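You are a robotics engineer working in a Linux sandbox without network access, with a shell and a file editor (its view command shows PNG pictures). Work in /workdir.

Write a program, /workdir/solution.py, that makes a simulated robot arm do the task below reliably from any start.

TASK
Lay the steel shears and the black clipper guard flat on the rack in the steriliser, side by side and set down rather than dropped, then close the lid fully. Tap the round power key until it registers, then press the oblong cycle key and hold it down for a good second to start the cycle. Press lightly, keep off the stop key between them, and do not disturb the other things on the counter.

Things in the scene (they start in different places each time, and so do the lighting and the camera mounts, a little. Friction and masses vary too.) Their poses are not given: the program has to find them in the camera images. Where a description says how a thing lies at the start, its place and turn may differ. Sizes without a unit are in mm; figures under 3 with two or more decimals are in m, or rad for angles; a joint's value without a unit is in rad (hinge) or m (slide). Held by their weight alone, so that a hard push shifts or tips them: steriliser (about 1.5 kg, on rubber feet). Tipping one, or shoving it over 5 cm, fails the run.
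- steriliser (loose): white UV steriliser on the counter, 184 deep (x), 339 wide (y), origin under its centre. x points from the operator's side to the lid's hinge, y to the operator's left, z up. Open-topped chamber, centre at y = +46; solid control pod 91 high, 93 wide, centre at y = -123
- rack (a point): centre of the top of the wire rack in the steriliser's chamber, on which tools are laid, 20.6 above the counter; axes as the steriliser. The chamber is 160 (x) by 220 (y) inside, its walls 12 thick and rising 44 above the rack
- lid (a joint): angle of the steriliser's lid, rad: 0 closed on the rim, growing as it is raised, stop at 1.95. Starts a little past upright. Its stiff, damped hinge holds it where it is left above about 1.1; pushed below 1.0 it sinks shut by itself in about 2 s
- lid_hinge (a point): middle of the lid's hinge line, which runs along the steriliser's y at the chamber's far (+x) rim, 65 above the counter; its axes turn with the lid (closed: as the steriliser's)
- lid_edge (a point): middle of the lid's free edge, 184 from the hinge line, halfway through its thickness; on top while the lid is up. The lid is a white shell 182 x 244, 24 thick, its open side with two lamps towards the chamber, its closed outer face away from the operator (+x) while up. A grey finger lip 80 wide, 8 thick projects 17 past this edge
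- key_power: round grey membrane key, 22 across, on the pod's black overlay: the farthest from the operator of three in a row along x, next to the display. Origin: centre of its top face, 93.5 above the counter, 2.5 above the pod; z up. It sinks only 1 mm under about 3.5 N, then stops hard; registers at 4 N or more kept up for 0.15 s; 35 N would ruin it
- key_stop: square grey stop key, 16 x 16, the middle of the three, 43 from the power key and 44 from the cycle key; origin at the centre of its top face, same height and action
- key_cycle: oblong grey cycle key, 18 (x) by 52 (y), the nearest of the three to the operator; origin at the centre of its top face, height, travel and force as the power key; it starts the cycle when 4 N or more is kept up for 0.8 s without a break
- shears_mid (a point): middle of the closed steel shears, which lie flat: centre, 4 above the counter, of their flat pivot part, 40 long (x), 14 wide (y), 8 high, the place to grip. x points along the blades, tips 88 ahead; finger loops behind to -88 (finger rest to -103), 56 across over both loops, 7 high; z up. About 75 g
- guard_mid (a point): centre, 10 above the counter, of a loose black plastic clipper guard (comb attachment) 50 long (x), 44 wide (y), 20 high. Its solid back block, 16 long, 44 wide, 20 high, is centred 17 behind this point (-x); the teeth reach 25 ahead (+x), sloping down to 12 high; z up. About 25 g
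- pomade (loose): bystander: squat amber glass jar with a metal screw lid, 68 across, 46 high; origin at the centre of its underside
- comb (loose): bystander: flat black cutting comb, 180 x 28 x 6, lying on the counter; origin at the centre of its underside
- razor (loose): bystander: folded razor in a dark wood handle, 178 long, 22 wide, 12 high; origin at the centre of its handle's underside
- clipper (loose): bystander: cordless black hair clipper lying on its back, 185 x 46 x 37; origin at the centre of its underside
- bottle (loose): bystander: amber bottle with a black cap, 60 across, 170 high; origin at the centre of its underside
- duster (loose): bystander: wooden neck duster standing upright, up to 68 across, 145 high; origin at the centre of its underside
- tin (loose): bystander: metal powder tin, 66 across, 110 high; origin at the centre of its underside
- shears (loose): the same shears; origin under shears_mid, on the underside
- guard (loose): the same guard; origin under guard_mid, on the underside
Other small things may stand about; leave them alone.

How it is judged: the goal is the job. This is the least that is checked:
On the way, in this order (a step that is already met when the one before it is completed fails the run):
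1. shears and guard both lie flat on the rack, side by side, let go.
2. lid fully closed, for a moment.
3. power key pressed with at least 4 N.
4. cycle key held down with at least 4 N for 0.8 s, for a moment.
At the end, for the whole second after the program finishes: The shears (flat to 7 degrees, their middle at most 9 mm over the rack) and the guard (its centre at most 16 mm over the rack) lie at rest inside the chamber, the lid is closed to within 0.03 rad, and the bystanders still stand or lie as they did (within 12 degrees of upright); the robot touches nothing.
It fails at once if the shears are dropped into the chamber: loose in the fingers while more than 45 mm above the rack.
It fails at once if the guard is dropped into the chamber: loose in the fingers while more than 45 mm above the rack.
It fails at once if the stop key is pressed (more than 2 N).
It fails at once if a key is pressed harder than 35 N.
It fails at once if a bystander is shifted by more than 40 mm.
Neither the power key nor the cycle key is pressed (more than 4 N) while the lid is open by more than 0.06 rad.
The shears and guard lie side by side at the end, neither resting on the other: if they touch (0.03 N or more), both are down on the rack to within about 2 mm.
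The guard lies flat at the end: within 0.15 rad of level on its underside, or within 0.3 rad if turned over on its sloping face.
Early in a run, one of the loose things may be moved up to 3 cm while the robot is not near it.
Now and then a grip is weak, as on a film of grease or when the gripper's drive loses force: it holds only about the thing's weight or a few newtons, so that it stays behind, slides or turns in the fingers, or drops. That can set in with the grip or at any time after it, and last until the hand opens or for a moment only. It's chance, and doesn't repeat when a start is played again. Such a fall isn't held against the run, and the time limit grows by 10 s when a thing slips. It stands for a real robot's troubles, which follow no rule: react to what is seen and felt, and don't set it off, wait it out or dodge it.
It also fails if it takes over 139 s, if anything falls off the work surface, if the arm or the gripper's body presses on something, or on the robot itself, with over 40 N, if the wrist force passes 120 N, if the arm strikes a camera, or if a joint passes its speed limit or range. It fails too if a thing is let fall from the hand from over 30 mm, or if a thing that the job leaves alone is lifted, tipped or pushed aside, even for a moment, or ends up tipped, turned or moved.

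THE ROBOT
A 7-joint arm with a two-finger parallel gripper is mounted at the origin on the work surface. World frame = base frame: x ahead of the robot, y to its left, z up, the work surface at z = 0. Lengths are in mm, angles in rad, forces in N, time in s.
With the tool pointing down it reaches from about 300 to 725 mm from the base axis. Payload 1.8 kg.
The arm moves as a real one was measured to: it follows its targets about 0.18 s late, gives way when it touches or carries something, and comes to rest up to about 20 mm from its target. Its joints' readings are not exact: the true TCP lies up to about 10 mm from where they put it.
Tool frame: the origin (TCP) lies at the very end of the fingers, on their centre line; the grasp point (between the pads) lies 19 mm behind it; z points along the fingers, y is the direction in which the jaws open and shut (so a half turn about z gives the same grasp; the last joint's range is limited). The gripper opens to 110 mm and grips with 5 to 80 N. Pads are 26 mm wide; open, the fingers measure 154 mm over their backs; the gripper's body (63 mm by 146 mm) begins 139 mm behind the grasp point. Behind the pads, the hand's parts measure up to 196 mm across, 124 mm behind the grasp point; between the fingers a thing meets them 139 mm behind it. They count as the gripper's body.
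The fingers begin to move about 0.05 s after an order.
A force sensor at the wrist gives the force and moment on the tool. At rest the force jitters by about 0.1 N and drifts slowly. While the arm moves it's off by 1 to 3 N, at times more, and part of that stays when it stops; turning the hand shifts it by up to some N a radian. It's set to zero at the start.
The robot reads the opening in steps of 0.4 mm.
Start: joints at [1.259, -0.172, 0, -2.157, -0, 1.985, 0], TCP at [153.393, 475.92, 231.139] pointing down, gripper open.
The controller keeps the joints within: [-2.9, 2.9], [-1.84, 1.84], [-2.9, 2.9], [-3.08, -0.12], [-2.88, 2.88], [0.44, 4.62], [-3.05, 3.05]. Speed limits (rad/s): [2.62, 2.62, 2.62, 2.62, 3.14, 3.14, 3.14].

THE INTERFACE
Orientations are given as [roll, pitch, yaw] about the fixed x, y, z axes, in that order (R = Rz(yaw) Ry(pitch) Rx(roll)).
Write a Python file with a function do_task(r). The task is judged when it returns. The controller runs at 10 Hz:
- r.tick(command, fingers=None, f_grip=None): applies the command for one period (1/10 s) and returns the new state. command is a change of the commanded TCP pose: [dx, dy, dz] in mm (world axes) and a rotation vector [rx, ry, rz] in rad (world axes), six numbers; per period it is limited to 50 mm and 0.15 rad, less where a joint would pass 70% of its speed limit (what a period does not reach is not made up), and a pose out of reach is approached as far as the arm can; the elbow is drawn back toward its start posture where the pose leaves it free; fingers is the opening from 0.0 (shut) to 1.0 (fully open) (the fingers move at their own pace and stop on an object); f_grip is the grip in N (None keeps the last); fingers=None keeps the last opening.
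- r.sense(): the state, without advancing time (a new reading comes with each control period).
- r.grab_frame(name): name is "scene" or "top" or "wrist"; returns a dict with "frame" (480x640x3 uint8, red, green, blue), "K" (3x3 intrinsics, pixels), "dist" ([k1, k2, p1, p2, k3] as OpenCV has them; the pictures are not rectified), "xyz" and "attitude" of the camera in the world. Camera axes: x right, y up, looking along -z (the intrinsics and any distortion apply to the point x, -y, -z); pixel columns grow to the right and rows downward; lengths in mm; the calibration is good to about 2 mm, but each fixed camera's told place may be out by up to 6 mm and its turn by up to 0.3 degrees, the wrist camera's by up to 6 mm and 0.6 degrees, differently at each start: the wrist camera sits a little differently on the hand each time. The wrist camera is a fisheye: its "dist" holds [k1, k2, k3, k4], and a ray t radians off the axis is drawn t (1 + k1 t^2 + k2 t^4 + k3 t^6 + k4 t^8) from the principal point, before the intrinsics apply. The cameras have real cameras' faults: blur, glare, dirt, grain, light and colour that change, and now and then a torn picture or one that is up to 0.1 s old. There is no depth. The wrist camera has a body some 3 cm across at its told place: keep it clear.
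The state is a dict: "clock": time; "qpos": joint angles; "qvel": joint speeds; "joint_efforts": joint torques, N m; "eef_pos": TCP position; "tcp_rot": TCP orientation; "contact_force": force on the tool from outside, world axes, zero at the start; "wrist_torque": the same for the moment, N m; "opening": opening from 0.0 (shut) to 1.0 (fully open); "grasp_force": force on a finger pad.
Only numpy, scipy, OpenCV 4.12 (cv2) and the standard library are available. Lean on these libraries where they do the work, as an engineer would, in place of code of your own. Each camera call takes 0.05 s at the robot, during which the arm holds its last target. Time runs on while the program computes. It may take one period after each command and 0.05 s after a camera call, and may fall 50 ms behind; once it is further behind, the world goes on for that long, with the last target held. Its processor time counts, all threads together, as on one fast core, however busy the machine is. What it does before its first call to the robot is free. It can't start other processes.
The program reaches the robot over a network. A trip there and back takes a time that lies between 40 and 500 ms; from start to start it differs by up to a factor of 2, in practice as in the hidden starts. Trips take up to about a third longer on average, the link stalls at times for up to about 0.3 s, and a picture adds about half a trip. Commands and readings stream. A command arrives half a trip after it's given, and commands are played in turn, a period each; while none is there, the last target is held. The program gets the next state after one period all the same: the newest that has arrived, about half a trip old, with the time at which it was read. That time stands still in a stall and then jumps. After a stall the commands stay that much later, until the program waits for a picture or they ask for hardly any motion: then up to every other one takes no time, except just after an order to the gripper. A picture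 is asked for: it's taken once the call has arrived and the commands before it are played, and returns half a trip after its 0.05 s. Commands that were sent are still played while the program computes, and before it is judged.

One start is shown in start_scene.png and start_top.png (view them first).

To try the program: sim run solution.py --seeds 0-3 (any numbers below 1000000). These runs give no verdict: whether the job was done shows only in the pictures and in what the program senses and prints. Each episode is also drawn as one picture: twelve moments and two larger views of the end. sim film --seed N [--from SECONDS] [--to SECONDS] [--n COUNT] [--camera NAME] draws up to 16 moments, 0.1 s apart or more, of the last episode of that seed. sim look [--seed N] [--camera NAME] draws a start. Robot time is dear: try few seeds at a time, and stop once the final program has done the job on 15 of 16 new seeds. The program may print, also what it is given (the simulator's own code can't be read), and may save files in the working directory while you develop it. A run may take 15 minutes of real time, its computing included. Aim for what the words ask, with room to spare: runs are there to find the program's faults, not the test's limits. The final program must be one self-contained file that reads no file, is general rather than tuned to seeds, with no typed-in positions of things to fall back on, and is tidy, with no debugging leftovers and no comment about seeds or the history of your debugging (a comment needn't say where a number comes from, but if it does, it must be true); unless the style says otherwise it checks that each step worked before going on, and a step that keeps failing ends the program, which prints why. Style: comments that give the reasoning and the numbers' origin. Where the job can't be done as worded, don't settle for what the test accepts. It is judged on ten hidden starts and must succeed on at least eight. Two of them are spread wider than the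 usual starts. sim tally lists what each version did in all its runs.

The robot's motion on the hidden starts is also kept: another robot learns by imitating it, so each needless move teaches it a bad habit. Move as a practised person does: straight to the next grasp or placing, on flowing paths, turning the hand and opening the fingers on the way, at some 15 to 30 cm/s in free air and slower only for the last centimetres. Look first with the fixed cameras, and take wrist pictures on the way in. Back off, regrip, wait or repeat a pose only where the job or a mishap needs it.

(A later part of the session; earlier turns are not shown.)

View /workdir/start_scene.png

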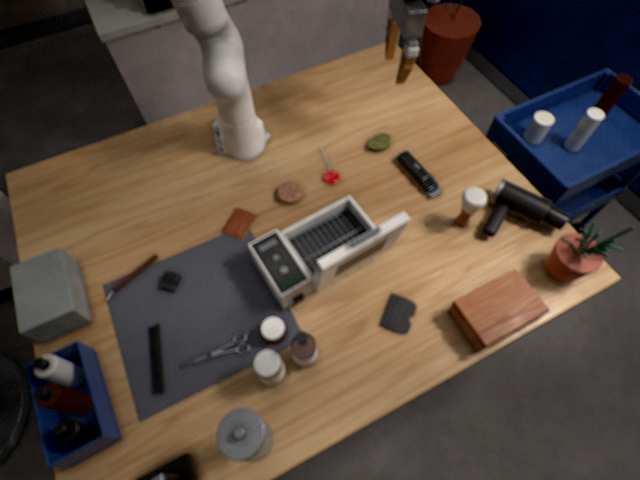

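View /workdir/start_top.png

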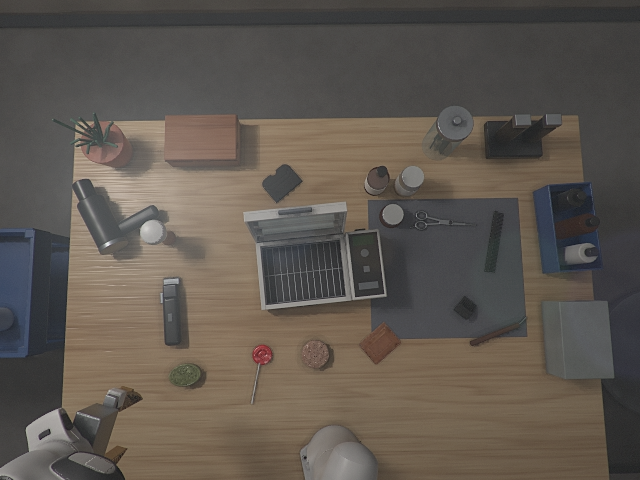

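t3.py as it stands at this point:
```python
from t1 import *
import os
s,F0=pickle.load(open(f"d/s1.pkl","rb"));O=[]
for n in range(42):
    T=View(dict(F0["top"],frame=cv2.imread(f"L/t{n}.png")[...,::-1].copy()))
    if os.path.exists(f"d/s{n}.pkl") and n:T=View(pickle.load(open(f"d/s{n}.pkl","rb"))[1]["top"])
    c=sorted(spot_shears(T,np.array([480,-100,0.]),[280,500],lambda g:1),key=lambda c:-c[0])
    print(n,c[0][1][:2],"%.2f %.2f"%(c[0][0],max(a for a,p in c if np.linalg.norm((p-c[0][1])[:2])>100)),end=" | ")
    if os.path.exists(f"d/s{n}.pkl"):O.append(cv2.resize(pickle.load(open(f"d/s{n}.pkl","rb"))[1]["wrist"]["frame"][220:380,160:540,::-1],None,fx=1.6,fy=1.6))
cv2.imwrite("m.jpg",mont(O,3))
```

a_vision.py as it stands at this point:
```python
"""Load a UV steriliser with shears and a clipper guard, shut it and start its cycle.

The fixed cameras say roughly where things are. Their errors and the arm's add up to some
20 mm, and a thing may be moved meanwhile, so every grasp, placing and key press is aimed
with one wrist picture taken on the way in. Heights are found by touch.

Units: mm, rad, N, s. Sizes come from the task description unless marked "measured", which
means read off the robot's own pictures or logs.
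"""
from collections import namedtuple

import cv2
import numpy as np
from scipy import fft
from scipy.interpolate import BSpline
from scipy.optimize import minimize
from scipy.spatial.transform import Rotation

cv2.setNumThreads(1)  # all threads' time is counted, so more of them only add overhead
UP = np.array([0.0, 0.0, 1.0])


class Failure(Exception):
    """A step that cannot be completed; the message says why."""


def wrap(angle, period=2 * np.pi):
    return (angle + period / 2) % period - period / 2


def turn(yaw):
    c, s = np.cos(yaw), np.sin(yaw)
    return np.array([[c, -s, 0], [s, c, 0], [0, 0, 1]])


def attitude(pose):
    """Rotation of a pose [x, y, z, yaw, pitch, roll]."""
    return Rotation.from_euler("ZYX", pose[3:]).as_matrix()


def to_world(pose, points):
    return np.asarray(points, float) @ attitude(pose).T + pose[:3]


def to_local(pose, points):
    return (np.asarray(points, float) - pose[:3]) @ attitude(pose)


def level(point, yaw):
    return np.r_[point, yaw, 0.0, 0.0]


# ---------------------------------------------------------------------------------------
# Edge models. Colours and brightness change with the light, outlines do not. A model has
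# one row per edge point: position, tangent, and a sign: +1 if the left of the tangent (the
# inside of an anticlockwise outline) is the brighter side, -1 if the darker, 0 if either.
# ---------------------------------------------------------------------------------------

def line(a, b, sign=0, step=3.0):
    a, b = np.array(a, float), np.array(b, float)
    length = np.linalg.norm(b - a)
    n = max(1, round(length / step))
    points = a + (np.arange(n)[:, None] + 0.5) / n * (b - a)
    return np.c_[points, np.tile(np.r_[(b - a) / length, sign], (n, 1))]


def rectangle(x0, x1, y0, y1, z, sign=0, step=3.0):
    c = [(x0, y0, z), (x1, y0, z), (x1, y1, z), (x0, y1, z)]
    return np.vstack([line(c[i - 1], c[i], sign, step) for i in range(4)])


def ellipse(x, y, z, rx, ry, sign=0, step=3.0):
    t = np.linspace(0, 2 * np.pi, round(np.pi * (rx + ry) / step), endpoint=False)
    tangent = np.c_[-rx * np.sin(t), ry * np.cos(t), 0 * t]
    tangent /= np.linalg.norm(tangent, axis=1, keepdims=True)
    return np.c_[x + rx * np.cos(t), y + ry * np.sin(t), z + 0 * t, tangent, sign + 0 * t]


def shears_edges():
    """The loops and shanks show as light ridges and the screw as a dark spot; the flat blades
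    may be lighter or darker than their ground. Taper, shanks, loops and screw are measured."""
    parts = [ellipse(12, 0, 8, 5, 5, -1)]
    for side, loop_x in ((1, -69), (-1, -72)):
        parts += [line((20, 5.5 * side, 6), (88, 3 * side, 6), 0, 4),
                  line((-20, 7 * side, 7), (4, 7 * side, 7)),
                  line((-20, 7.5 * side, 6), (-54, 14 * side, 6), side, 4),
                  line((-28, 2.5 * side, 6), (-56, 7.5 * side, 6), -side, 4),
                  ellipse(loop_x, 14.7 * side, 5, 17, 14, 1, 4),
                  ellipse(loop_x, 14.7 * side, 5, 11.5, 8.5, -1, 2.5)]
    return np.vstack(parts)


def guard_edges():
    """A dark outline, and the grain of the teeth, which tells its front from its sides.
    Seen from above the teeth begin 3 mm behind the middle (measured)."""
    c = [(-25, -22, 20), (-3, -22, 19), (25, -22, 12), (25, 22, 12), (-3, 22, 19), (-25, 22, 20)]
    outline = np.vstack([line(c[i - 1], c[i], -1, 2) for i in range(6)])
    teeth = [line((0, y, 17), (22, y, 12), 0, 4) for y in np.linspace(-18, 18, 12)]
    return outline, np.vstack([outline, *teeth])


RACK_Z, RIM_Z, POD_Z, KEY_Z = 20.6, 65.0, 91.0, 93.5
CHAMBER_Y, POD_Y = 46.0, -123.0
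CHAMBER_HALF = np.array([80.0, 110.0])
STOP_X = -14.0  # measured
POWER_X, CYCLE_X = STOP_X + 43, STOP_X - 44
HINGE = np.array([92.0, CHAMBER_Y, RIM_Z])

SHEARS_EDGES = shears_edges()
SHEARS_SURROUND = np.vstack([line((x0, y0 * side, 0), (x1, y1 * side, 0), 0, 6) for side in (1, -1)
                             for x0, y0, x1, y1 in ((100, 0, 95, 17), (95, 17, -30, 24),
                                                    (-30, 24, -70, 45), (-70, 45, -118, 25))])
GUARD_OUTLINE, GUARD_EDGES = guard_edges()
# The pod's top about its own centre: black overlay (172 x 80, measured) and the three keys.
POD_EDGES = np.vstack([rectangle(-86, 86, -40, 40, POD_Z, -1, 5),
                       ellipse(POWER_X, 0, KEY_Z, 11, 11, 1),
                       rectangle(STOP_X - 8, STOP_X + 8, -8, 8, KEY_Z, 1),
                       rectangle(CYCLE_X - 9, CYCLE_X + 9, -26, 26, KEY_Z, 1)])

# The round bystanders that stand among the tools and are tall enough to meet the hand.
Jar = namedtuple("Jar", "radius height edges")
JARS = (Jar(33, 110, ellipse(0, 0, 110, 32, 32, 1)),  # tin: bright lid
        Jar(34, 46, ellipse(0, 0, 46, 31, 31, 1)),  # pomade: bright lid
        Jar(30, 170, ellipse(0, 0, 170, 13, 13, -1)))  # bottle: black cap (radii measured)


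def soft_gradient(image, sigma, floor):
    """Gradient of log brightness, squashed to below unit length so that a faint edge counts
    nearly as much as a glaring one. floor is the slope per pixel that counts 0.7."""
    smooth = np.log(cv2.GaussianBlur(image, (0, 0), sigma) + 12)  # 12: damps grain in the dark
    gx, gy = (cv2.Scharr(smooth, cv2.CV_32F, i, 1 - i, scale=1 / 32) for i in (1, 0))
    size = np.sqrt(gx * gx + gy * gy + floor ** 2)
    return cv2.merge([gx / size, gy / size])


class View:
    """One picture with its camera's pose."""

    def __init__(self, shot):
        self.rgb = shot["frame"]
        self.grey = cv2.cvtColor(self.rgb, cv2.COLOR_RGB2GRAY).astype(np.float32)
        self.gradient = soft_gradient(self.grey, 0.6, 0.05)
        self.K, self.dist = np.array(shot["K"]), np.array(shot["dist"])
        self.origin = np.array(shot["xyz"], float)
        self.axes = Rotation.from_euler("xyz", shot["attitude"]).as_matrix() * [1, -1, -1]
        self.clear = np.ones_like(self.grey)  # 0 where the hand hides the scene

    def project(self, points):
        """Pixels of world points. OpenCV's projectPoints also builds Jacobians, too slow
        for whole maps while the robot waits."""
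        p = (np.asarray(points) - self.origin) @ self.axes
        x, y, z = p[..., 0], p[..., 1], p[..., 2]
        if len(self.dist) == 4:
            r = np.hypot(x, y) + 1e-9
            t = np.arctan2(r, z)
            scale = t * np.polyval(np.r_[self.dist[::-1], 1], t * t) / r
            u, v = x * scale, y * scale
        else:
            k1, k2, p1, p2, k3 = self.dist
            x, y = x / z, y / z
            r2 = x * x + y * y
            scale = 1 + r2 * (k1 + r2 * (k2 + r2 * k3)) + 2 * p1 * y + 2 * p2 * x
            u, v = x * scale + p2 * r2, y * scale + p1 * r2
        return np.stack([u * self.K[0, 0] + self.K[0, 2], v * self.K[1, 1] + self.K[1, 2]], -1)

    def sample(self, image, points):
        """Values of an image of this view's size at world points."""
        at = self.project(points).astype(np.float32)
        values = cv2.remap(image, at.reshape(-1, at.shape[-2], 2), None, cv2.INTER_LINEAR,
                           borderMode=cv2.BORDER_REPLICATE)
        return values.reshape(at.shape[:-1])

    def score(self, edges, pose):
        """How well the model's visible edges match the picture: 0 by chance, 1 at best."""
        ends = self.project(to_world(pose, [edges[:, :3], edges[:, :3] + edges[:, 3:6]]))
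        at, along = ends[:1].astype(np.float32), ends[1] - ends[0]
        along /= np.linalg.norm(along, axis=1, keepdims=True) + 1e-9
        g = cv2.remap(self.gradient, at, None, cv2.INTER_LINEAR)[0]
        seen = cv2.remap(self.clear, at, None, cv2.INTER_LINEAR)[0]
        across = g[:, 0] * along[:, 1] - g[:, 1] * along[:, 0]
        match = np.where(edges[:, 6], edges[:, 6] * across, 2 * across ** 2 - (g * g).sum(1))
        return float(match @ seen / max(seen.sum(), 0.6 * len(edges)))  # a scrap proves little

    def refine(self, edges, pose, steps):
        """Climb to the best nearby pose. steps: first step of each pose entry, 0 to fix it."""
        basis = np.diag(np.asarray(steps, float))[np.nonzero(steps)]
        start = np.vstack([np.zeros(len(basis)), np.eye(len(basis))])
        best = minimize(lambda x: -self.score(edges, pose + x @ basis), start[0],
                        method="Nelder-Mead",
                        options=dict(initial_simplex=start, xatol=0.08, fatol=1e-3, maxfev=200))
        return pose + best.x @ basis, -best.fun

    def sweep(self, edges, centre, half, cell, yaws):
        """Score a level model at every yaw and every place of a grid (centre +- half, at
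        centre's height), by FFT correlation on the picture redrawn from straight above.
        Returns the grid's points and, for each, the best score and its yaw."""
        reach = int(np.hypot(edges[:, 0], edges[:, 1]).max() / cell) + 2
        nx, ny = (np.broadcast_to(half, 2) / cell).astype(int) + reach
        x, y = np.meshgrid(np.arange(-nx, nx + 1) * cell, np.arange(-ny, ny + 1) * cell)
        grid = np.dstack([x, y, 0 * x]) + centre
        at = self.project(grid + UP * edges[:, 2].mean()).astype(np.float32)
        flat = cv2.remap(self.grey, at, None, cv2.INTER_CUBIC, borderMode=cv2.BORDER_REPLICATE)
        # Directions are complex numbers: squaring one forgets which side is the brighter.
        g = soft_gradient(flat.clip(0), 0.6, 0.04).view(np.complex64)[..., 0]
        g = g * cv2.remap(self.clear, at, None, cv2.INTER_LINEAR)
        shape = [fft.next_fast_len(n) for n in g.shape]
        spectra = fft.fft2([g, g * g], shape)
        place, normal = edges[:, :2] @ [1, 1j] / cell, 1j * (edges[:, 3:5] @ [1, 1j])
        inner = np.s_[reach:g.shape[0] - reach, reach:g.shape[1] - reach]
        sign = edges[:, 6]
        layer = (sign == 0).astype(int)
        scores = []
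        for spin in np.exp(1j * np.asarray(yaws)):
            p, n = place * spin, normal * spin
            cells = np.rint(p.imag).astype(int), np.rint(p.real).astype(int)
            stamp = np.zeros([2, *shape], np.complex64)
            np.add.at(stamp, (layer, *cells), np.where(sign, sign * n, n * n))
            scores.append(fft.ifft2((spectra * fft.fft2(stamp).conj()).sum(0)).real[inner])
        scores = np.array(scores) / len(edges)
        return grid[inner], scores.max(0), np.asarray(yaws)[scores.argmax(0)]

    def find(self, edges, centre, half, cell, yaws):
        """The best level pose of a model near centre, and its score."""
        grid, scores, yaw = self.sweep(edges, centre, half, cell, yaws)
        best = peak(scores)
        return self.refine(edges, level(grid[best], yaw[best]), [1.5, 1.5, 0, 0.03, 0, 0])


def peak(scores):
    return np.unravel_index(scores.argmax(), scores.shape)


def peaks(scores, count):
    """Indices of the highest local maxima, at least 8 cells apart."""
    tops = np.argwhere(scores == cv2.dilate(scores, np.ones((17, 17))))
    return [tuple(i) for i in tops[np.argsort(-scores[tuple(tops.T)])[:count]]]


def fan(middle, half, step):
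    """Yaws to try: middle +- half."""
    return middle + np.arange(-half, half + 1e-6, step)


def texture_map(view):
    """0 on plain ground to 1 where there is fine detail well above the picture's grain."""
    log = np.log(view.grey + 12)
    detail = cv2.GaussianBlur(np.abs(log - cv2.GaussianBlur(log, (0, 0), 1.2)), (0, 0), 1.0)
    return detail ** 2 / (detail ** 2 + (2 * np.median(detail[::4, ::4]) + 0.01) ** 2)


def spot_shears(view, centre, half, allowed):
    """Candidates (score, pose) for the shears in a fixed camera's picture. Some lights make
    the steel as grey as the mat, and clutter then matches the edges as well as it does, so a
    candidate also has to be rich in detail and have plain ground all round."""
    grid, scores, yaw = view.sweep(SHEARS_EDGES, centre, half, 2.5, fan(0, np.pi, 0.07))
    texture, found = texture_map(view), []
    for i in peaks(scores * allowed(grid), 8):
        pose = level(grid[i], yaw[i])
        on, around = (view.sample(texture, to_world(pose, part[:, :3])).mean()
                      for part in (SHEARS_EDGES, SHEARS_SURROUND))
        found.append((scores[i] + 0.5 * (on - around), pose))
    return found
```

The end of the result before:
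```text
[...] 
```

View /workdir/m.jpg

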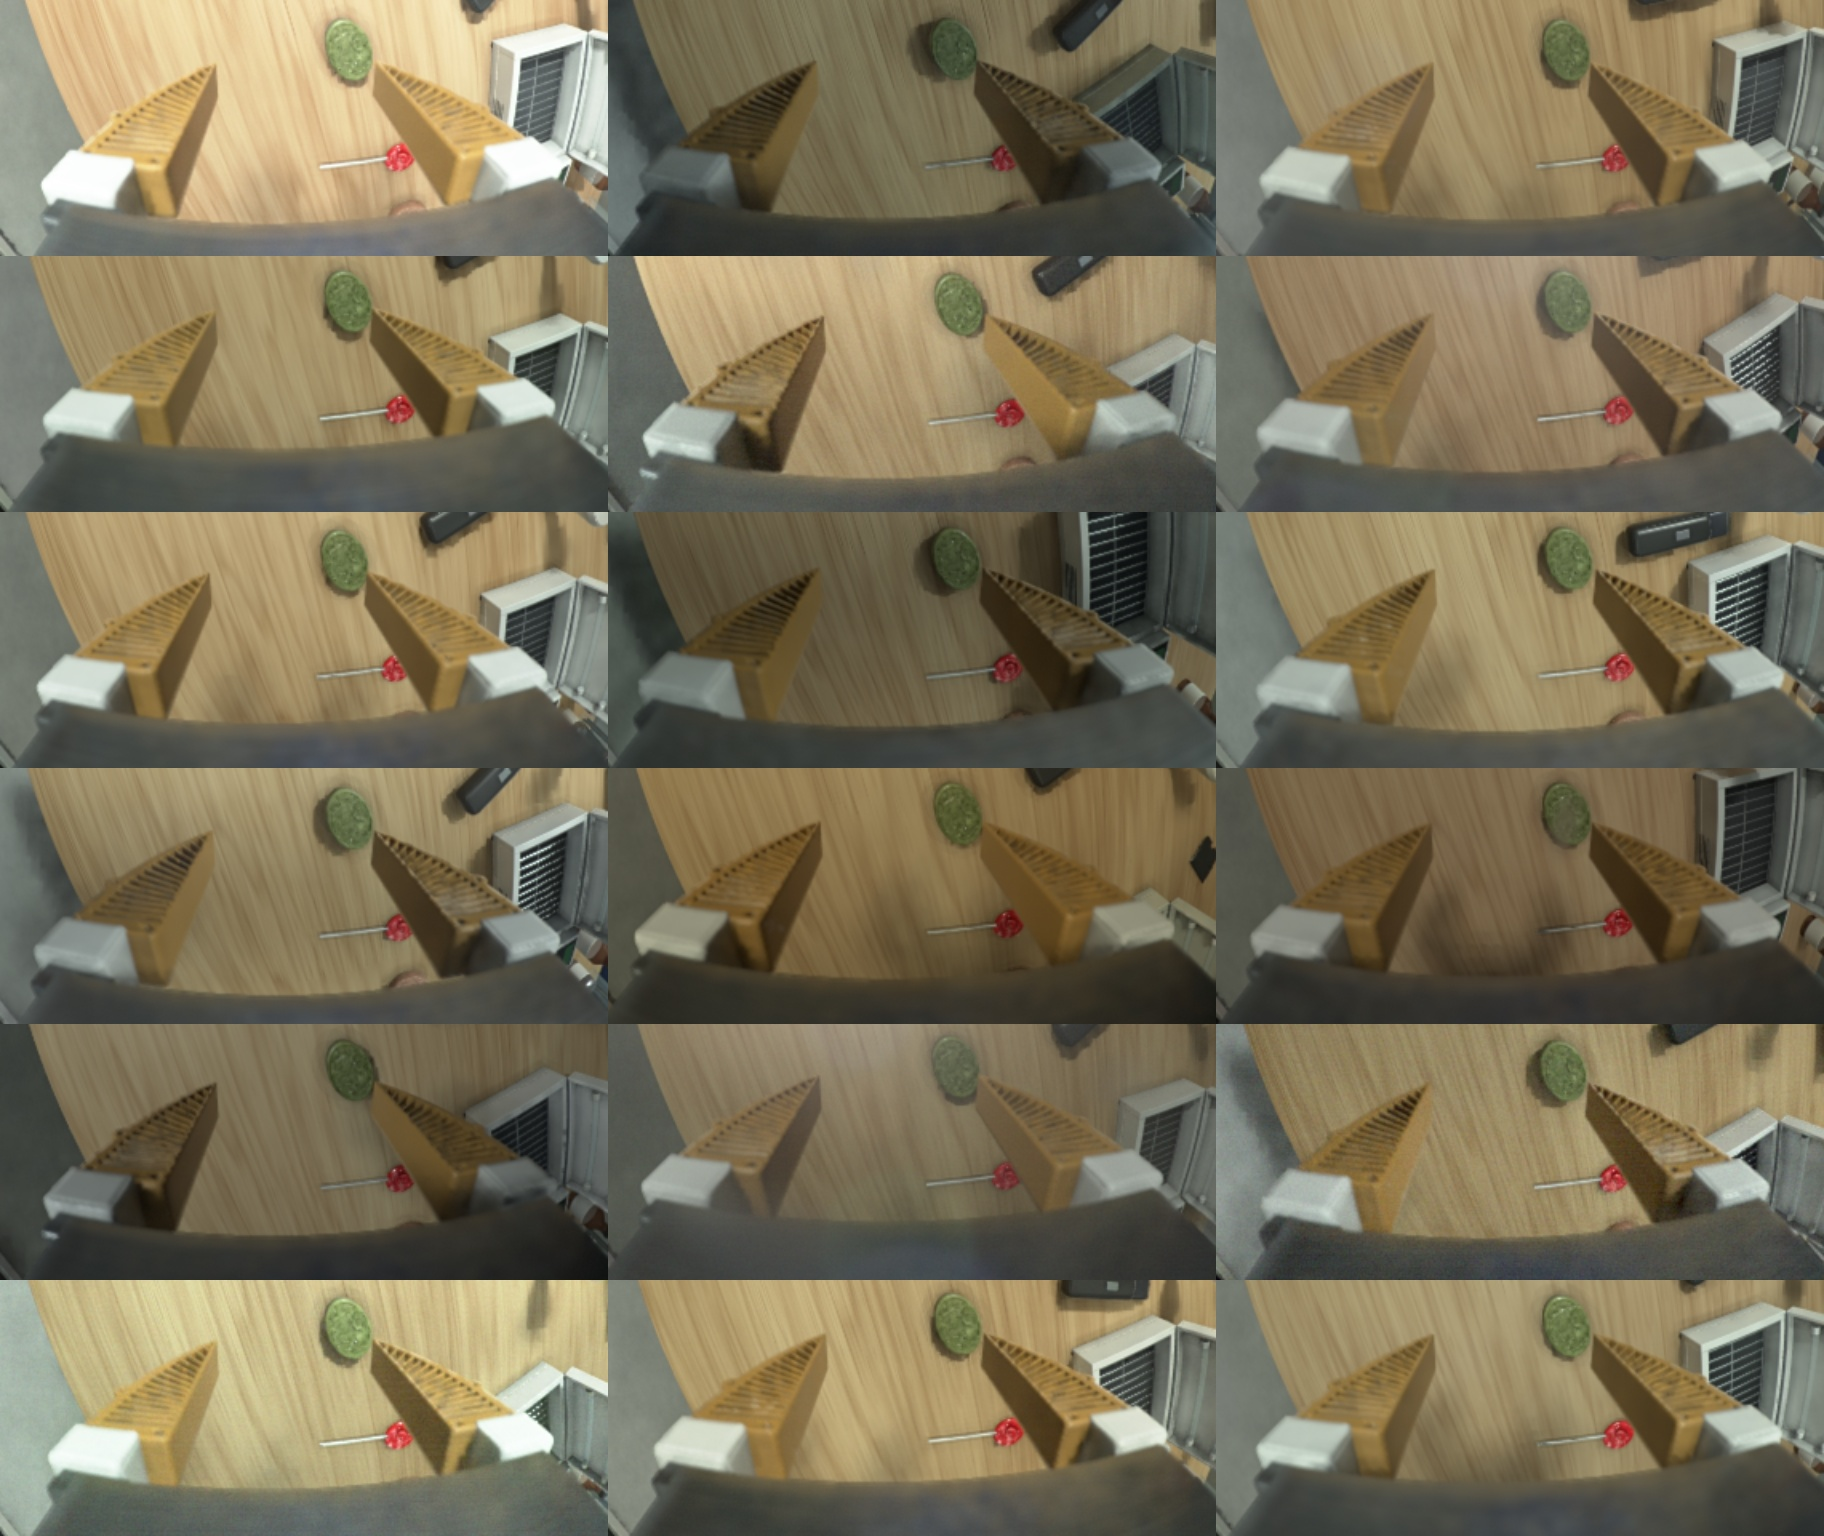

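```bash
cd /workdir; sed -i 's/allowed(grid), 8)/allowed(grid), 50)/' a_vision.py; python3 t3.py | tr '|' '\n' | awk '$1==7||$1==36'
cat > b_see.py <<'E'


def spot_guard(top, scene, centre, half, allowed):
    """Candidates (score, pose) for the guard: a dark square, lighter all round, in both
    fixed cameras. Glare can wash it out from above, so the slanting view weighs more."""
    ring = cv2.circle(np.zeros((31, 31), np.uint8), (15, 15), 15, 1)  # 45 mm: past its corners
    total = 0
    for view, enough in ((scene, 0.6), (top, 0.3)):
        grid, scores, yaw = view.sweep(GUARD_OUTLINE, centre, half, 3, fan(0, np.pi / 2, 0.17))
        light = np.log(12 + view.sample(view.rgb.max(2).astype(np.float32), grid + 14 * UP))
        contrast = cv2.erode(cv2.blur(light, (7, 7)), ring) - cv2.blur(light, (11, 11))
        total += cv2.dilate(0.3 * (scores + contrast.clip(-1, enough)), np.ones((3, 3)))
    return [(total[i], level(grid[i], yaw[i])) for i in peaks(total * allowed(grid), 3)]


def spot_jar(top, scene, jar, centre, half):
    """A jar's top lines up in both cameras only at its own height, which tells them apart."""
    grid, above, _ = top.sweep(jar.edges, centre, half, 3, [0])
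    aslant = cv2.dilate(scene.sweep(jar.edges, centre, half, 3, [0])[1], np.ones((5, 5)))
    return grid[peak(above + aslant)]


def find_steriliser(view, centre, half, yaws, free_height=False):
    """The steriliser's pose from its pod, sought around centre, and the match's score."""
    pod, score = view.find(POD_EDGES, centre, half, 3.5, yaws)
    if free_height:  # close up, the pod's apparent size corrects the camera's told height
        pod, score = view.refine(POD_EDGES, pod, [1, 1, 4, 0.01, 0, 0])
    return level(to_world(pod, [0, -POD_Y, 0]), pod[3]), score


def lid_pose(steriliser, angle):
    """Frame at the hinge that turns with the lid; the lid spans x -184..0, z 0..24."""
    return np.r_[to_world(steriliser, HINGE), steriliser[3], angle, 0]


def lid_angle(view, steriliser, edges, angles):
    """The angle at which the lid's given edges match best, and that score."""
    scores = [view.score(edges, lid_pose(steriliser, a)) for a in angles]
    return angles[np.argmax(scores)], max(scores)


# The free edge's white face, seen while the lid is up, and the outer face, seen once it is down.
LID_END_EDGES = np.vstack([line((-184, y0, z), (-184, y1, z), 0, 4)
                           for z in (0, 24) for y0, y1 in ((-122, -45), (45, 122))]
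                          + [line((-184, y, 0), (-184, y, 24)) for y in (-122, 122)])
LID_FACE_EDGES = rectangle(-184, -2, -122, 122, 24, 0, 5)

# ---------------------------------------------------------------------------------------
# The hand. Its frame here is the tool's turned over: origin at the TCP, x towards the wrist
# camera, y along the jaws' travel, z up the fingers. Pitch = roll = 0 then points it down.
# ---------------------------------------------------------------------------------------

FLIP = np.diag([1.0, -1.0, -1.0])
STROKE = 110.0
PAD_HALF = 13.0
# The wedge-shaped fingers' thickness at heights above their tips (measured).
FINGER_HEIGHT, FINGER_THICKNESS = (0, 20, 40, 60, 100, 143), (1.2, 13.5, 23, 30, 38, 43)
# The wrist camera's nominal mount: its told pose relative to the TCP's, read at rest.
CAMERA_AT = np.array([82.18, 14.89, 221.30])
CAMERA_AXES = FLIP @ np.array([[-0.00144, -0.96978, -0.24399],
                               [1.0, -0.00143, -0.00021],
                               [-0.00014, -0.24399, 0.96978]])


def finger_back(gap, side, x):
    return np.array([(x, side * (gap / 2 + t), h) for h, t in zip(FINGER_HEIGHT, FINGER_THICKNESS)])


def hand_points(gap):
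    """Points on the outside of the fingers, the gripper's body and the camera."""
    fingers = [finger_back(gap, side, x) for side in (1, -1) for x in (-PAD_HALF, 0, PAD_HALF)]
    body = [(x, y, z) for x in (-32, 0, 32) for y in (-73, -36, 0, 36, 73) for z in (158, 215)]
    return np.vstack([*fingers, body, CAMERA_AT + 20 * np.eye(3), CAMERA_AT - 20 * np.eye(3)])


class WristView(View):
    """A wrist picture. It knows where the hand was, and ignores what the hand hides."""

    def __init__(self, shot, gap, mount_error):
        super().__init__(shot)
        self.gap = gap
        self.hand_axes = self.axes @ CAMERA_AXES.T
        self.hand = np.r_[self.origin - self.hand_axes @ CAMERA_AT,
                          Rotation.from_matrix(self.hand_axes).as_euler("ZYX")]
        self.mount_error = self.measure_mount() if mount_error is None else mount_error
        self.origin += self.hand_axes @ self.mount_error
        parts = [np.vstack([finger_back(gap + 3, side, x) for x in (-15, 15)]
                           + [[(x, side * (gap / 2 - 1), z) for x in (-15, 15) for z in (0, 143)]])
                 for side in (1, -1)]
        parts.append([(32, y, z) for y in (-90, 90) for z in (160, 250)])
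        for part in parts:
            pixels = self.project(to_world(self.hand, part)).astype(np.int32)
            cv2.fillConvexPoly(self.clear, cv2.convexHull(pixels), 0)

    def measure_mount(self):
        """How far the camera sits from its told place, from where the fingertips appear.
        They are yellower than anything behind them."""
        red, _, blue = cv2.split(self.rgb.astype(np.float32) + 12)
        plain, self.gradient = self.gradient, soft_gradient(100 * red / blue, 0.8, 0.15)
        edges = []
        for side in (1, -1):
            back, y = finger_back(self.gap, side, PAD_HALF), side * self.gap / 2
            edges += [line(back[i], back[i + 1], side, 2) for i in range(2)]
            edges += [line((-PAD_HALF, y, 0), (PAD_HALF, y, 0), side)]
        edges = np.vstack(edges)
        tries = [np.r_[to_world(self.hand, [x, y, 0]), self.hand[3:]]
                 for x in range(-9, 10, 3) for y in range(-9, 10, 3)]
        start = max(tries, key=lambda pose: self.score(edges, pose))
        seen, score = self.refine(edges, start, [1, 1, 0, 0, 0, 0])
        self.gradient = plain
        return -to_local(self.hand, seen[:3]) * (score > 0.2)

    def find_guard(self, near, half):
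        return self.find(GUARD_EDGES, near[:3], half, 1.5, fan(0, np.pi, 0.1))

    def find_shears(self, near, half, spread=np.pi):
        return self.find(SHEARS_EDGES, near[:3], half, 2, fan(near[3], spread, 0.05))
E
cat > c_arm.py <<'E'


# ---------------------------------------------------------------------------------------
# The arm
# ---------------------------------------------------------------------------------------

PERIOD = 0.1
# Franka's modified DH table (a, d, sign of the twist); with the TCP 348.3 past the last
# joint it reproduces the reported pose.
LINKS = ((0, 333, 0), (0, 0, -1), (0, 316, 1), (82.5, 0, 1), (-82.5, 384, -1), (0, 0, 1), (88, 0, 1))
TOOL_LENGTH = 348.3
ELBOW_PULL = 0.087  # measured: share of the elbow's swing taken back each period
# The arm acts as springs at the TCP and in the joints pulling against dry friction and a
# steady load. Values fitted to logged moves, in SI units.
TCP_SPRING = np.diag([300.0, 300, 300, 5.2, 5.2, 5.2])
JOINT_SPRING = np.diag([92.0, 69, 116, 58, 81, 58, 23])
FRICTION = np.array([0.44, 0.94, 0.47, 1.83, 1.67, 2.29, 0.55])
STEADY_LOAD = np.array([0.34, 1.36, -0.29, -0.75, -0.34, 0.1, -0.08])
STIFFNESS = 0.5  # N/mm, measured pressing down on the counter
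LAG_TICKS = 6  # from a command to its effect in the readings: a trip plus the arm's 0.18 s

FREE_SPEED, NEAR_SPEED, TOUCH_SPEED = 280.0, 150.0, 30.0
ACCELERATION = 600.0
MM_PER_RAD = 210.0  # weighs turning against travel: 1.3 rad/s at most, within the joints' 70%
WEIGHT = np.array([1, 1, 1, MM_PER_RAD, MM_PER_RAD, MM_PER_RAD])


def kinematics(q):
    """TCP position, hand rotation and Jacobian."""
    frame, axes, joints = np.eye(4), [], []
    for (a, d, s), angle in zip(LINKS, q):
        c, cos, sin = 1 - abs(s), np.cos(angle), np.sin(angle)
        frame = frame @ [[cos, -sin, 0, a], [sin * c, cos * c, -s, -d * s],
                         [sin * s, cos * s, c, d * c], [0, 0, 0, 1]]
        axes.append(frame[:3, 2])
        joints.append(frame[:3, 3])
    tcp = frame[:3, 3] + TOOL_LENGTH * frame[:3, 2]
    return tcp, frame[:3, :3] @ FLIP, np.c_[np.cross(axes, tcp - joints), axes].T


def rotation_between(start, end):
    return Rotation.from_matrix(end @ start.T).as_rotvec()


def curve(poses, count):
    """A path from the first pose to the last that rounds off the corners between."""
    degree = min(2, len(poses) - 1)
    knots = np.r_[[0] * degree, np.linspace(0, 1, len(poses) - degree + 1), [1] * degree]
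    return BSpline(knots, np.array(poses), degree)(np.linspace(0, 1, count))


def raised(pose, height):
    return pose + np.r_[height * UP, 0, 0, 0]


class Arm:
    """Makes the hand follow planned paths to a millimetre or two in spite of its friction."""

    def __init__(self, robot):
        self.robot, self.state = robot, robot.sense()
        self.q = np.array(self.state["qpos"])
        self.goal = level(self.position, self.state["tcp_rot"][2])  # where the hand should be
        self.sent = self.position, attitude(self.goal)  # the controller's target
        self.slide = np.zeros(7)  # which way each joint last moved, -1 to 1
        self.trim = np.zeros(6)  # what the friction model misses, learnt on the way
        self.trail = [(self.goal, self.trim)] * 2 * LAG_TICKS
        self.gap_order, self.grip = STROKE, 30.0
        self.mount_error = None

    @property
    def position(self):
        return np.array(self.state["eef_pos"])

    @property
    def force(self):
        return np.array(self.state["contact_force"])

    @property
    def gap(self):
        return self.state["opening"] * STROKE

    @property
    def velocity(self):
        return kinematics(self.state["qpos"])[2][:3] @ self.state["qvel"]

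    def step(self, goal, learn=False):
        """One period towards goal. The target leads it by the springs' stretch that just
        overcomes each joint's friction, so the hand does not stop short."""
        rotation, before = attitude(goal), self.q
        for pull in (ELBOW_PULL, 0):
            tcp, now, jacobian = kinematics(self.q)
            inverse = np.linalg.pinv(jacobian)
            self.q = (self.q + inverse @ np.r_[goal[:3] - tcp, rotation_between(now, rotation)]
                      - pull * self.q[2] * (np.eye(7) - inverse @ jacobian)[:, 2])
        self.slide = np.clip(self.slide + ((self.q - before) / 0.004).clip(-0.7, 0.7), -1, 1)
        metric = jacobian / np.c_[[1000, 1000, 1000, 1, 1, 1]]
        stretch = np.linalg.solve(metric.T @ TCP_SPRING @ metric + JOINT_SPRING,
                                  FRICTION * self.slide - STEADY_LOAD)
        lead = jacobian @ stretch + self.trim
        target = goal[:3] + lead[:3], Rotation.from_rotvec(lead[3:]).as_matrix() @ rotation
        change = np.r_[target[0] - self.sent[0], rotation_between(self.sent[1], target[1])]
        self.state = self.robot.tick(change, self.gap_order / STROKE, self.grip)
        self.goal, self.sent = goal, target
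        self.trail = self.trail[1:] + [(goal, self.trim)]
        if learn:
            self.learn_trim()

    def learn_trim(self):
        """The readings' delay varies, so only the miss across the recent path is used. It is
        set against the trim in force back then, which keeps the delay from causing swings."""
        goals = np.array([goal for goal, _ in self.trail[:-2]])
        legs = np.diff(goals, axis=0)
        share = (((self.position - goals[:-1, :3]) * legs[:, :3]).sum(1)
                 / ((legs[:, :3] ** 2).sum(1) + 1e-6)).clip(0, 1)
        feet = goals[:-1] + share[:, None] * legs
        i = np.linalg.norm(feet[:, :3] - self.position, axis=1).argmin()
        actual = Rotation.from_euler("xyz", self.state["tcp_rot"]).as_matrix() @ FLIP
        miss = np.r_[feet[i, :3] - self.position, rotation_between(actual, attitude(feet[i]))]
        gain = 0.2 / (1 + (np.linalg.norm(legs[i] * WEIGHT) / 12) ** 4)  # fast: inertia, not bias
        limit = np.array([15, 15, 15, 0.04, 0.04, 0.04])
        self.trim = np.clip(self.trim + gain * (self.trail[i][1] + miss - self.trim), -limit, limit)

    def move(self, poses, speed=FREE_SPEED, stop=None, free_above=-np.inf):
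        """Flow past the poses to the last one. speed is a number or a function of the path's
        points. Returns True as soon as stop() does. Below the height free_above the hand may
        be touching something, so its errors there are not learnt from."""
        path = curve([self.goal, *poses], 120 * len(poses))
        legs = np.diff(path * WEIGHT, axis=0)
        length = np.linalg.norm(legs, axis=1) + 1e-9
        bend = np.linalg.norm(np.diff(legs / length[:, None], axis=0), axis=1) / length[1:]
        limit = np.minimum(speed(path) if callable(speed) else speed,
                           np.r_[0, np.sqrt(1.5 * ACCELERATION / (bend + 1e-9)), 0]) ** 2
        ramp = 2 * ACCELERATION * np.r_[0, np.cumsum(length)]  # v^2 = 2 a s, both ways
        limit = np.minimum(np.minimum.accumulate(limit - ramp) + ramp,
                           np.minimum.accumulate((limit + ramp)[::-1])[::-1] - ramp)
        pace = np.sqrt(limit.clip(1e-6))
        times = np.r_[0, np.cumsum(2 * length / (pace[1:] + pace[:-1]))]
        for t in np.linspace(0, times[-1], int(np.ceil(times[-1] / PERIOD)) + 1)[1:]:
            self.step(np.array([np.interp(t, times, column) for column in path.T]),
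                      learn=self.position[2] > free_above)
            if stop and stop():
                return True
        return False

    def hold(self, ticks, stop=None):
        for _ in range(ticks):
            self.step(self.goal)
            if stop and stop():
                return True
        return False

    def touch_down(self, poses, doubt, abort=lambda: False):
        """Come down along the poses, the last of which should just touch, give or take doubt.
        Ends resting lightly on whatever was met; returns whether something was."""
        end, rest = poses[-1], self.force[2]

        def met():
            # Motion alone shifts the force by up to 3 N, so a small rise needs a stall too.
            rise = self.force[2] - rest
            pressed = self.goal[2] < self.position[2] - 3
            return abort() or rise > 6 or (rise > 1.5 and pressed and self.velocity[2] > -10)

        def speed(path):
            return np.interp(path[:, 2] - end[2] - doubt, [3, 45], [TOUCH_SPEED, NEAR_SPEED])

        touched = (self.move([*poses[:-1], raised(end, -doubt - 5)], speed, met, end[2] + doubt + 3)
                   or self.move([raised(end, -doubt - 25)], TOUCH_SPEED / 2, met, np.inf))
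        if touched:  # leave 2 mm of spring, about 1 N
            self.step(raised(self.goal, self.position[2] - 2 - self.goal[2]))
        return touched

    def close(self, grip):
        """Shut the jaws until they stand still on something, or on each other."""
        self.gap_order, self.grip = 0.0, grip
        gaps = [self.gap]

        def shut():
            gaps.append(self.gap)
            squeezing = self.state["grasp_force"] > 0.4 * grip or self.gap < 2
            return squeezing and gaps[-2] - gaps[-1] < 0.5 and gaps[-1] < gaps[0] - 2

        self.hold(2 * LAG_TICKS, shut)

    def look(self):
        shot = self.robot.grab_frame("wrist")
        self.state = self.robot.sense()
        view = WristView(shot, self.gap, self.mount_error)
        if view.mount_error.any():
            self.mount_error = view.mount_error
        self.trail = [self.trail[-1]] * len(self.trail)  # every command has been played by now
        return view
E
cat > d_job.py <<'E'


# ---------------------------------------------------------------------------------------
# The job
# ---------------------------------------------------------------------------------------
def do_task(r):
    arm=Arm(r)
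    top,scene=View(r.grab_frame("top")),View(r.grab_frame("scene"))
    C=np.array([480,0,0.])
    st,sc=find_steriliser(top,C,[250,350],fan(0,.9,.06))
    s2,sc2=find_steriliser(scene,to_world(st,[0,POD_Y,0]),40,[st[3]]);scene.origin+=to_world(st,[0,POD_Y,0])-to_world(s2,[0,POD_Y,0])
    C=np.array([480,-300,0.]);H=[260,300]
    sh=max(spot_shears(top,C,H,lambda g:1),key=lambda c:c[0]);gu=spot_guard(top,scene,C,H,lambda g:1)[0]
    la=lid_angle(top,st,LID_END_EDGES,np.arange(1.5,2,.01));print(st,sc,sh,gu,la,lid_angle(scene,st,LID_END_EDGES,np.arange(1.5,2,.01)))
    sh=sh[1];gu=gu[1]
    def S(x,y,z,yaw):return level(to_world(st,[x,y,0])*[1,1,0]+z*UP,st[3]+yaw)
    def upd(v):
        nonlocal st
        p,sc=find_steriliser(v,to_world(st,[0,POD_Y,0]),50,fan(st[3],.18,.06),True);print("ster",p,sc)
        if sc>.55:st=p
    y=-.8+wrap(sh[3]+.8,np.pi);h=level(sh[:3]+turn(y)@[-35,0,120],y)
    arm.gap_order=42
    arm.move([S(-130,0,220,(y+1.26)/2),raised(h,50),h])
    v=arm.look();sh,sc=v.find_shears(sh,55,.5);print("shears",sh,sc,v.mount_error,v.hand-h);upd(v)
    g=level(sh[:3],y+wrap(sh[3]-y,np.pi))
    print(arm.touch_down([raised(g,75),raised(g,40),g],8),arm.position-g[:3],arm.force);dz=arm.position[2]
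    arm.close(40);print(arm.gap,arm.state["grasp_force"],arm.position-g[:3],arm.force)
    off=7.5*np.cos(sh[3]-g[3])
    p=S(18,CHAMBER_Y-off,115,-np.pi/2)
    arm.move([raised(g,160),raised(p,50),p])
    v=arm.look();upd(v);print("inhand",v.refine(SHEARS_EDGES,level(v.hand[:3],v.hand[3]+sh[3]-g[3]),[2,1,0,.02,.05,0]),v.hand)
    p=S(18,CHAMBER_Y-off,RACK_Z+dz,-np.pi/2)
    print(arm.touch_down([raised(p,70),raised(p,40),p],5),arm.position-p[:3],arm.force);dr=arm.position[2]-RACK_Z
    arm.gap_order=32;arm.hold(3)
    y=wrap(gu[3]+.6,np.pi/2)-.6;h=level(gu[:3]+turn(y)@[-25,0,120],y)
    def op():
        if arm.goal[2]>100:arm.gap_order=72
    arm.move([raised(p,140),raised(h,40),h],stop=op)
    v=arm.look();gu,sc=v.find_guard(gu,55);print("guard",gu,sc);upd(v)
    g=level(to_world(gu,[-5,0,dz]),y+wrap(gu[3]-y,np.pi/2))
    print(arm.touch_down([raised(g,75),raised(g,40),g],4),arm.position-g[:3],arm.force)
    arm.close(25);print(arm.gap,arm.state["grasp_force"],arm.position-g[:3],arm.force)
    gy=CHAMBER_Y-35*np.sign(off)
    p=S(-38,gy,115,0)
    arm.move([raised(g,160),raised(p,50),p])
    v=arm.look();upd(v)
    p=S(-38,gy,RACK_Z+dr,0)
    print(arm.touch_down([raised(p,70),raised(p,40),p],4),arm.position-p[:3],arm.force)
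    arm.gap_order=66;arm.hold(3)
    arm.move([raised(p,120)]);v=arm.look();upd(v)
    print(lid_angle(v,st,LID_END_EDGES,np.arange(1.5,2,.01)))
    arm.gap_order=0
    def L(a,clear=0):
        o=np.zeros(6);tip=to_world(lid_pose(o,a),[-152,0,24]);c=to_world(lid_pose(o,a),[-184,0,24])
        return S(max(tip[0],c[0])+13+clear,-35,tip[2]+dr,0)
    b=L(la[0],18);print("behind",b)
    arm.move([S(40,-35,290,0),raised(b,290-b[2]),b])
    def pr():print("  ",arm.state["clock"],arm.position,arm.force)
    arm.move([L(a) for a in np.linspace(la[0],.85,6)],90,pr,np.inf)
    arm.move([S(10,POD_Y,200,0),S(POWER_X-25,POD_Y,150,0)])
    for i in range(3):
        v=arm.look();upd(v);print(arm.state["clock"],lid_angle(v,st,LID_FACE_EDGES,np.arange(-.06,1,.01)))
    for x in (POWER_X,CYCLE_X):
        k=S(x,POD_Y,KEY_Z+dr,0)
        print(arm.touch_down([raised(k,30),k],4),arm.position-k[:3],arm.force)
        arm.move([raised(arm.goal,-14)],60,pr,np.inf);arm.hold(14,pr);arm.move([raised(k,30)]);arm.look()
    arm.move([raised(k,100)]);arm.look()
E
cat > z_log.py <<'E'


_do=do_task
def do_task(r):
    import pickle
    np.set_printoptions(suppress=True,linewidth=200,precision=2)
    T,P,G=[],[],[]
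    class R:
        def sense(s):return r.sense()
        def tick(s,c,f=None,g=None):
            if "_fault" in globals():f,g=_fault(G[-1],r.sense(),f,g)
            x=r.tick(c,f,g);T.append((np.array(c),f,g,x,G[-1],len(P)));return x
        def grab_frame(s,n):
            f=r.grab_frame(n);P.append((n,f,r.sense()));return f
    st=Arm.step
    def step(a,goal,learn=False):G.append(np.r_[goal,a.trim]);st(a,goal,learn)
    Arm.step=step
    try:_do(R())
    finally:
        Arm.step=st
        pickle.dump((T,P),open("d/new_%d.pkl"%int(P[0][1]["xyz"][0]*1e4),"wb"))
E
cat > go.sh <<'E'
#!/bin/bash
# go.sh seed... : run the logged build, keep each log as d/r<seed>.pkl
cat a_vision.py b_see.py c_arm.py d_job.py > solution.py; cat solution.py z_log.py $EXTRA > dev.py
for s in "$@"; do sim run dev.py --seeds $s; mv d/new_*.pkl d/r$s.pkl; done
E
chmod +x go.sh; ./go.sh 2
```

```text
 7 [ 515. -395.] 0.75 0.63 
 36 [ 512.5 -347.5] 0.77 0.62 
seed 2: ran (53.22 s, 0.45 s of it while the program computed)
  peaks (forces smoothed over 0.04 s; joint_speed as a share of its limit): {'wrist_N': 14.65, 'joint_speed': 0.47}
  printed:
    [540.61 174.24   0.    -0.09   0.     0.  ] 0.928259696577948 (np.float32(0.9901677), array([ 592.5 , -397.5 ,    0.  ,   -2.37,    0.  ,    0.  ])) (np.float32(0.68049365), array([ 519.  , -294.  ,    0.  ,    0.13,    0.  ,    0.  ])) (np.float64(1.7800000000000002), 0.7406455387500396) (np.float64(1.7800000000000002), 0.7149223111595834)
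    shears [ 591.45 -407.28    0.     -2.42    0.      0.  ] 0.7390818445122257 [ 3.88 -0.05 -0.01] [-9.46  5.04 10.65 -0.01 -0.01  0.  ]
    ster [564.64 207.91 -18.38  -0.1    0.     0.  ] 0.6595005180378135
    True [-0.82 -0.71  4.7 ] [-2.26  1.51  8.55]
    11.213031674208144 40.75691912242405 [ 0.12 -1.74  5.11] [ 0.1  -0.25  3.78]
    ster [551.42 199.2   -2.93  -0.13   0.     0.  ] 0.9388257615153117
    inhand (array([581.04, 250.08, 126.25,  -4.75,   0.18,   0.  ]), np.float64(0.4055300112479221)) [582.09 255.87 126.25  -1.63  -0.     0.  ]
    True [-2.01 -2.46 -0.19] [-1.14 -0.3   3.35]
    guard [ 517.14 -305.85    0.      2.8     0.      0.  ] 0.3817870907088247
    ster [562.88 204.13 -14.17  -0.11   0.     0.  ] 0.6726551476586852
    True [ 0.59  1.85 -0.87] [-2.24  1.01  8.04]
    41.69846153846154 25.630317132919753 [ 0.26  0.03 -0.38] [-0.38 -0.39  3.52]
    ster [550.26 195.18  -0.46  -0.12   0.     0.  ] 0.940325407114776
    True [-0.48 -2.03 -0.59] [-2.29 -0.96  6.69]
    ster [551.87 194.5   -0.73  -0.13   0.     0.  ] 0.9425898515197356
    (np.float64(1.6400000000000001), 0.35178703379833015)
    behind [730.29 135.31 213.21  -0.13   0.     0.  ]
       34.425 [685.51 131.19 286.47] [-0.77 -0.08  2.41]
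       34.4667 [695.25 131.09 279.74] [ 1.4  -0.04  1.45]
       34.5917 [713.89 130.16 251.79] [-0.4   0.83  0.14]
       34.6833 [723.43 130.59 229.59] [ 0.51 -0.79 -2.31]
       34.7333 [727.14 131.13 219.64] [-0.23  0.29 -2.44]
       34.8333 [731.3  131.77 207.3 ] [ 0.28 -0.04 -1.82]
       34.925 [732.42 131.94 204.45] [-0.41 -0.33 -1.  ]
       35.1167 [733.62 133.54 207.57] [ 0.01 -0.44  0.05]
       35.1917 [731.99 135.16 208.56] [ 0.32 -0.13  0.19]
       35.2917 [726.98 137.65 209.7 ] [-0.12 -0.31  0.02]
       35.4167 [717.6  140.6  211.87] [-0.75  0.61  0.04]
       35.5083 [710.84 141.85 214.1 ] [ 1.08 -0.23 -1.37]
       35.6083 [704.8  142.46 216.21] [ 2.14 -0.38 -0.27]
       35.7083 [697.63 143.18 218.2 ] [ 2.15 -0.17 -0.66]
       35.8 [690.09 143.9  219.9 ] [ 2.58 -0.63  0.25]
       35.8417 [686.47 144.25 220.59] [ 2.29 -0.58  0.2 ]
       35.9417 [677.59 145.07 222.01] [ 1.92 -0.74 -0.15]
       36.0 [672.54 145.56 222.65] [ 2.61 -0.86  0.91]
       36.1 [664.26 146.39 223.39] [ 2.33 -0.33  0.58]
       36.2833 [648.09 148.06 223.45] [ 1.42 -0.3   1.4 ]
       36.35 [641.95 148.73 222.96] [ 1.73 -1.2   2.  ]
    ster [555.68 196.72  -9.78  -0.12   0.     0.  ] 0.7363504914598401
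    38.1083 (np.float64(0.8600000000000001), 0.3263864024614118)
    ster [556.68 196.97  -7.66  -0.13   0.     0.  ] 0.7769168737247892
    38.75 (np.float64(0.5700000000000001), 0.3555261001185668)
    ster [556.75 197.    -7.83  -0.13   0.     0.  ] 0.7890467130110935
    39.4917 (np.float64(0.05000000000000002), 0.6291941034430204)
    True [-1.36  1.32 -1.3 ] [-1.76 -0.75  5.92]
       41.6167 [568.64  72.65  96.68] [-2.06 -0.69  6.17]
       41.75 [568.67  72.67  96.55] [-2.58 -0.63  7.36]
       41.85 [568.67  72.67  96.52] [-2.47 -0.95  7.7 ]
       41.925 [568.68  72.68  96.47] [-2.71 -0.76  8.1 ]
       42.025 [568.7   72.69  96.35] [-3.15 -1.01  9.27]
       42.0917 [568.74  72.71  96.45] [-3.11 -1.06  8.33]
       42.1917 [569.03  72.87  97.19] [-2.1  -1.04  3.29]
       42.3167 [568.84  72.81  97.01] [-1.07 -1.02  3.41]
       42.45 [568.96  72.83  96.45] [-2.41 -1.07  8.67]
       42.5167 [568.98  72.85  96.36] [-2.48 -1.36  9.33]
       42.5833 [568.98  72.85  96.32] [-2.54 -1.39  9.85]
       42.7417 [568.98  72.86  96.31] [-2.78 -1.31  9.76]
       42.8333 [568.98  72.87  96.31] [-2.72 -1.5   9.71]
       42.925 [568.98  72.88  96.31] [-2.89 -1.39  9.83]
       43.0083 [568.98  72.88  96.31] [-2.78 -1.51  9.88]
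       43.1083 [568.98  72.88  96.3 ] [-3.01 -1.42  9.8 ]
       43.1667 [568.98  72.88  96.3 ] [-2.82 -1.65  9.94]
       43.2667 [568.98  72.87  96.3 ] [-2.73 -1.34  9.83]
    True [ 0.33 -2.82 -1.62] [-0.88 -1.01  4.92]
       47.25 [484.07  79.49  96.16] [-1.64 -0.86  7.  ]
       47.3833 [484.11  79.5   96.01] [-1.91 -1.26  8.43]
       47.4833 [484.13  79.51  95.9 ] [-2.28 -1.39  9.52]
       47.5833 [484.15  79.51  95.79] [-2.66 -1.21 10.57]
       47.675 [484.17  79.51  95.71] [-2.94 -1.29 11.3 ]
       47.775 [484.56  79.58  96.53] [-2.84 -1.06  4.51]
       47.7917 [484.62  79.59  96.66] [-2.3  -0.99  3.63]
       47.8917 [484.28  79.58  96.44] [-0.01 -0.53  4.39]
       48.0417 [484.4   79.61  95.85] [-1.9  -0.97  9.93]
       48.1667 [484.46  79.62  95.6 ] [-2.92 -1.   12.47]
       48.2667 [484.47  79.62  95.57] [-3.01 -1.23 12.71]
       48.3667 [484.47  79.62  95.57] [-2.84 -1.03 12.69]
       48.4833 [484.47  79.62  95.57] [-3.18 -1.12 12.64]
       48.5833 [484.47  79.62  95.57] [-2.98 -1.11 12.74]
       48.5917 [484.46  79.62  95.57] [-2.96 -1.1  12.52]
       48.6583 [484.47  79.62  95.57] [-3.04 -1.2  12.62]
       48.875 [484.47  79.62  95.57] [-3.12 -1.1  12.82]
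       48.9167 [484.47  79.62  95.57] [-3.02 -1.07 12.82]
seed 2 drawn, picture: /workdir/pics/film_20_2.png
1 run
```

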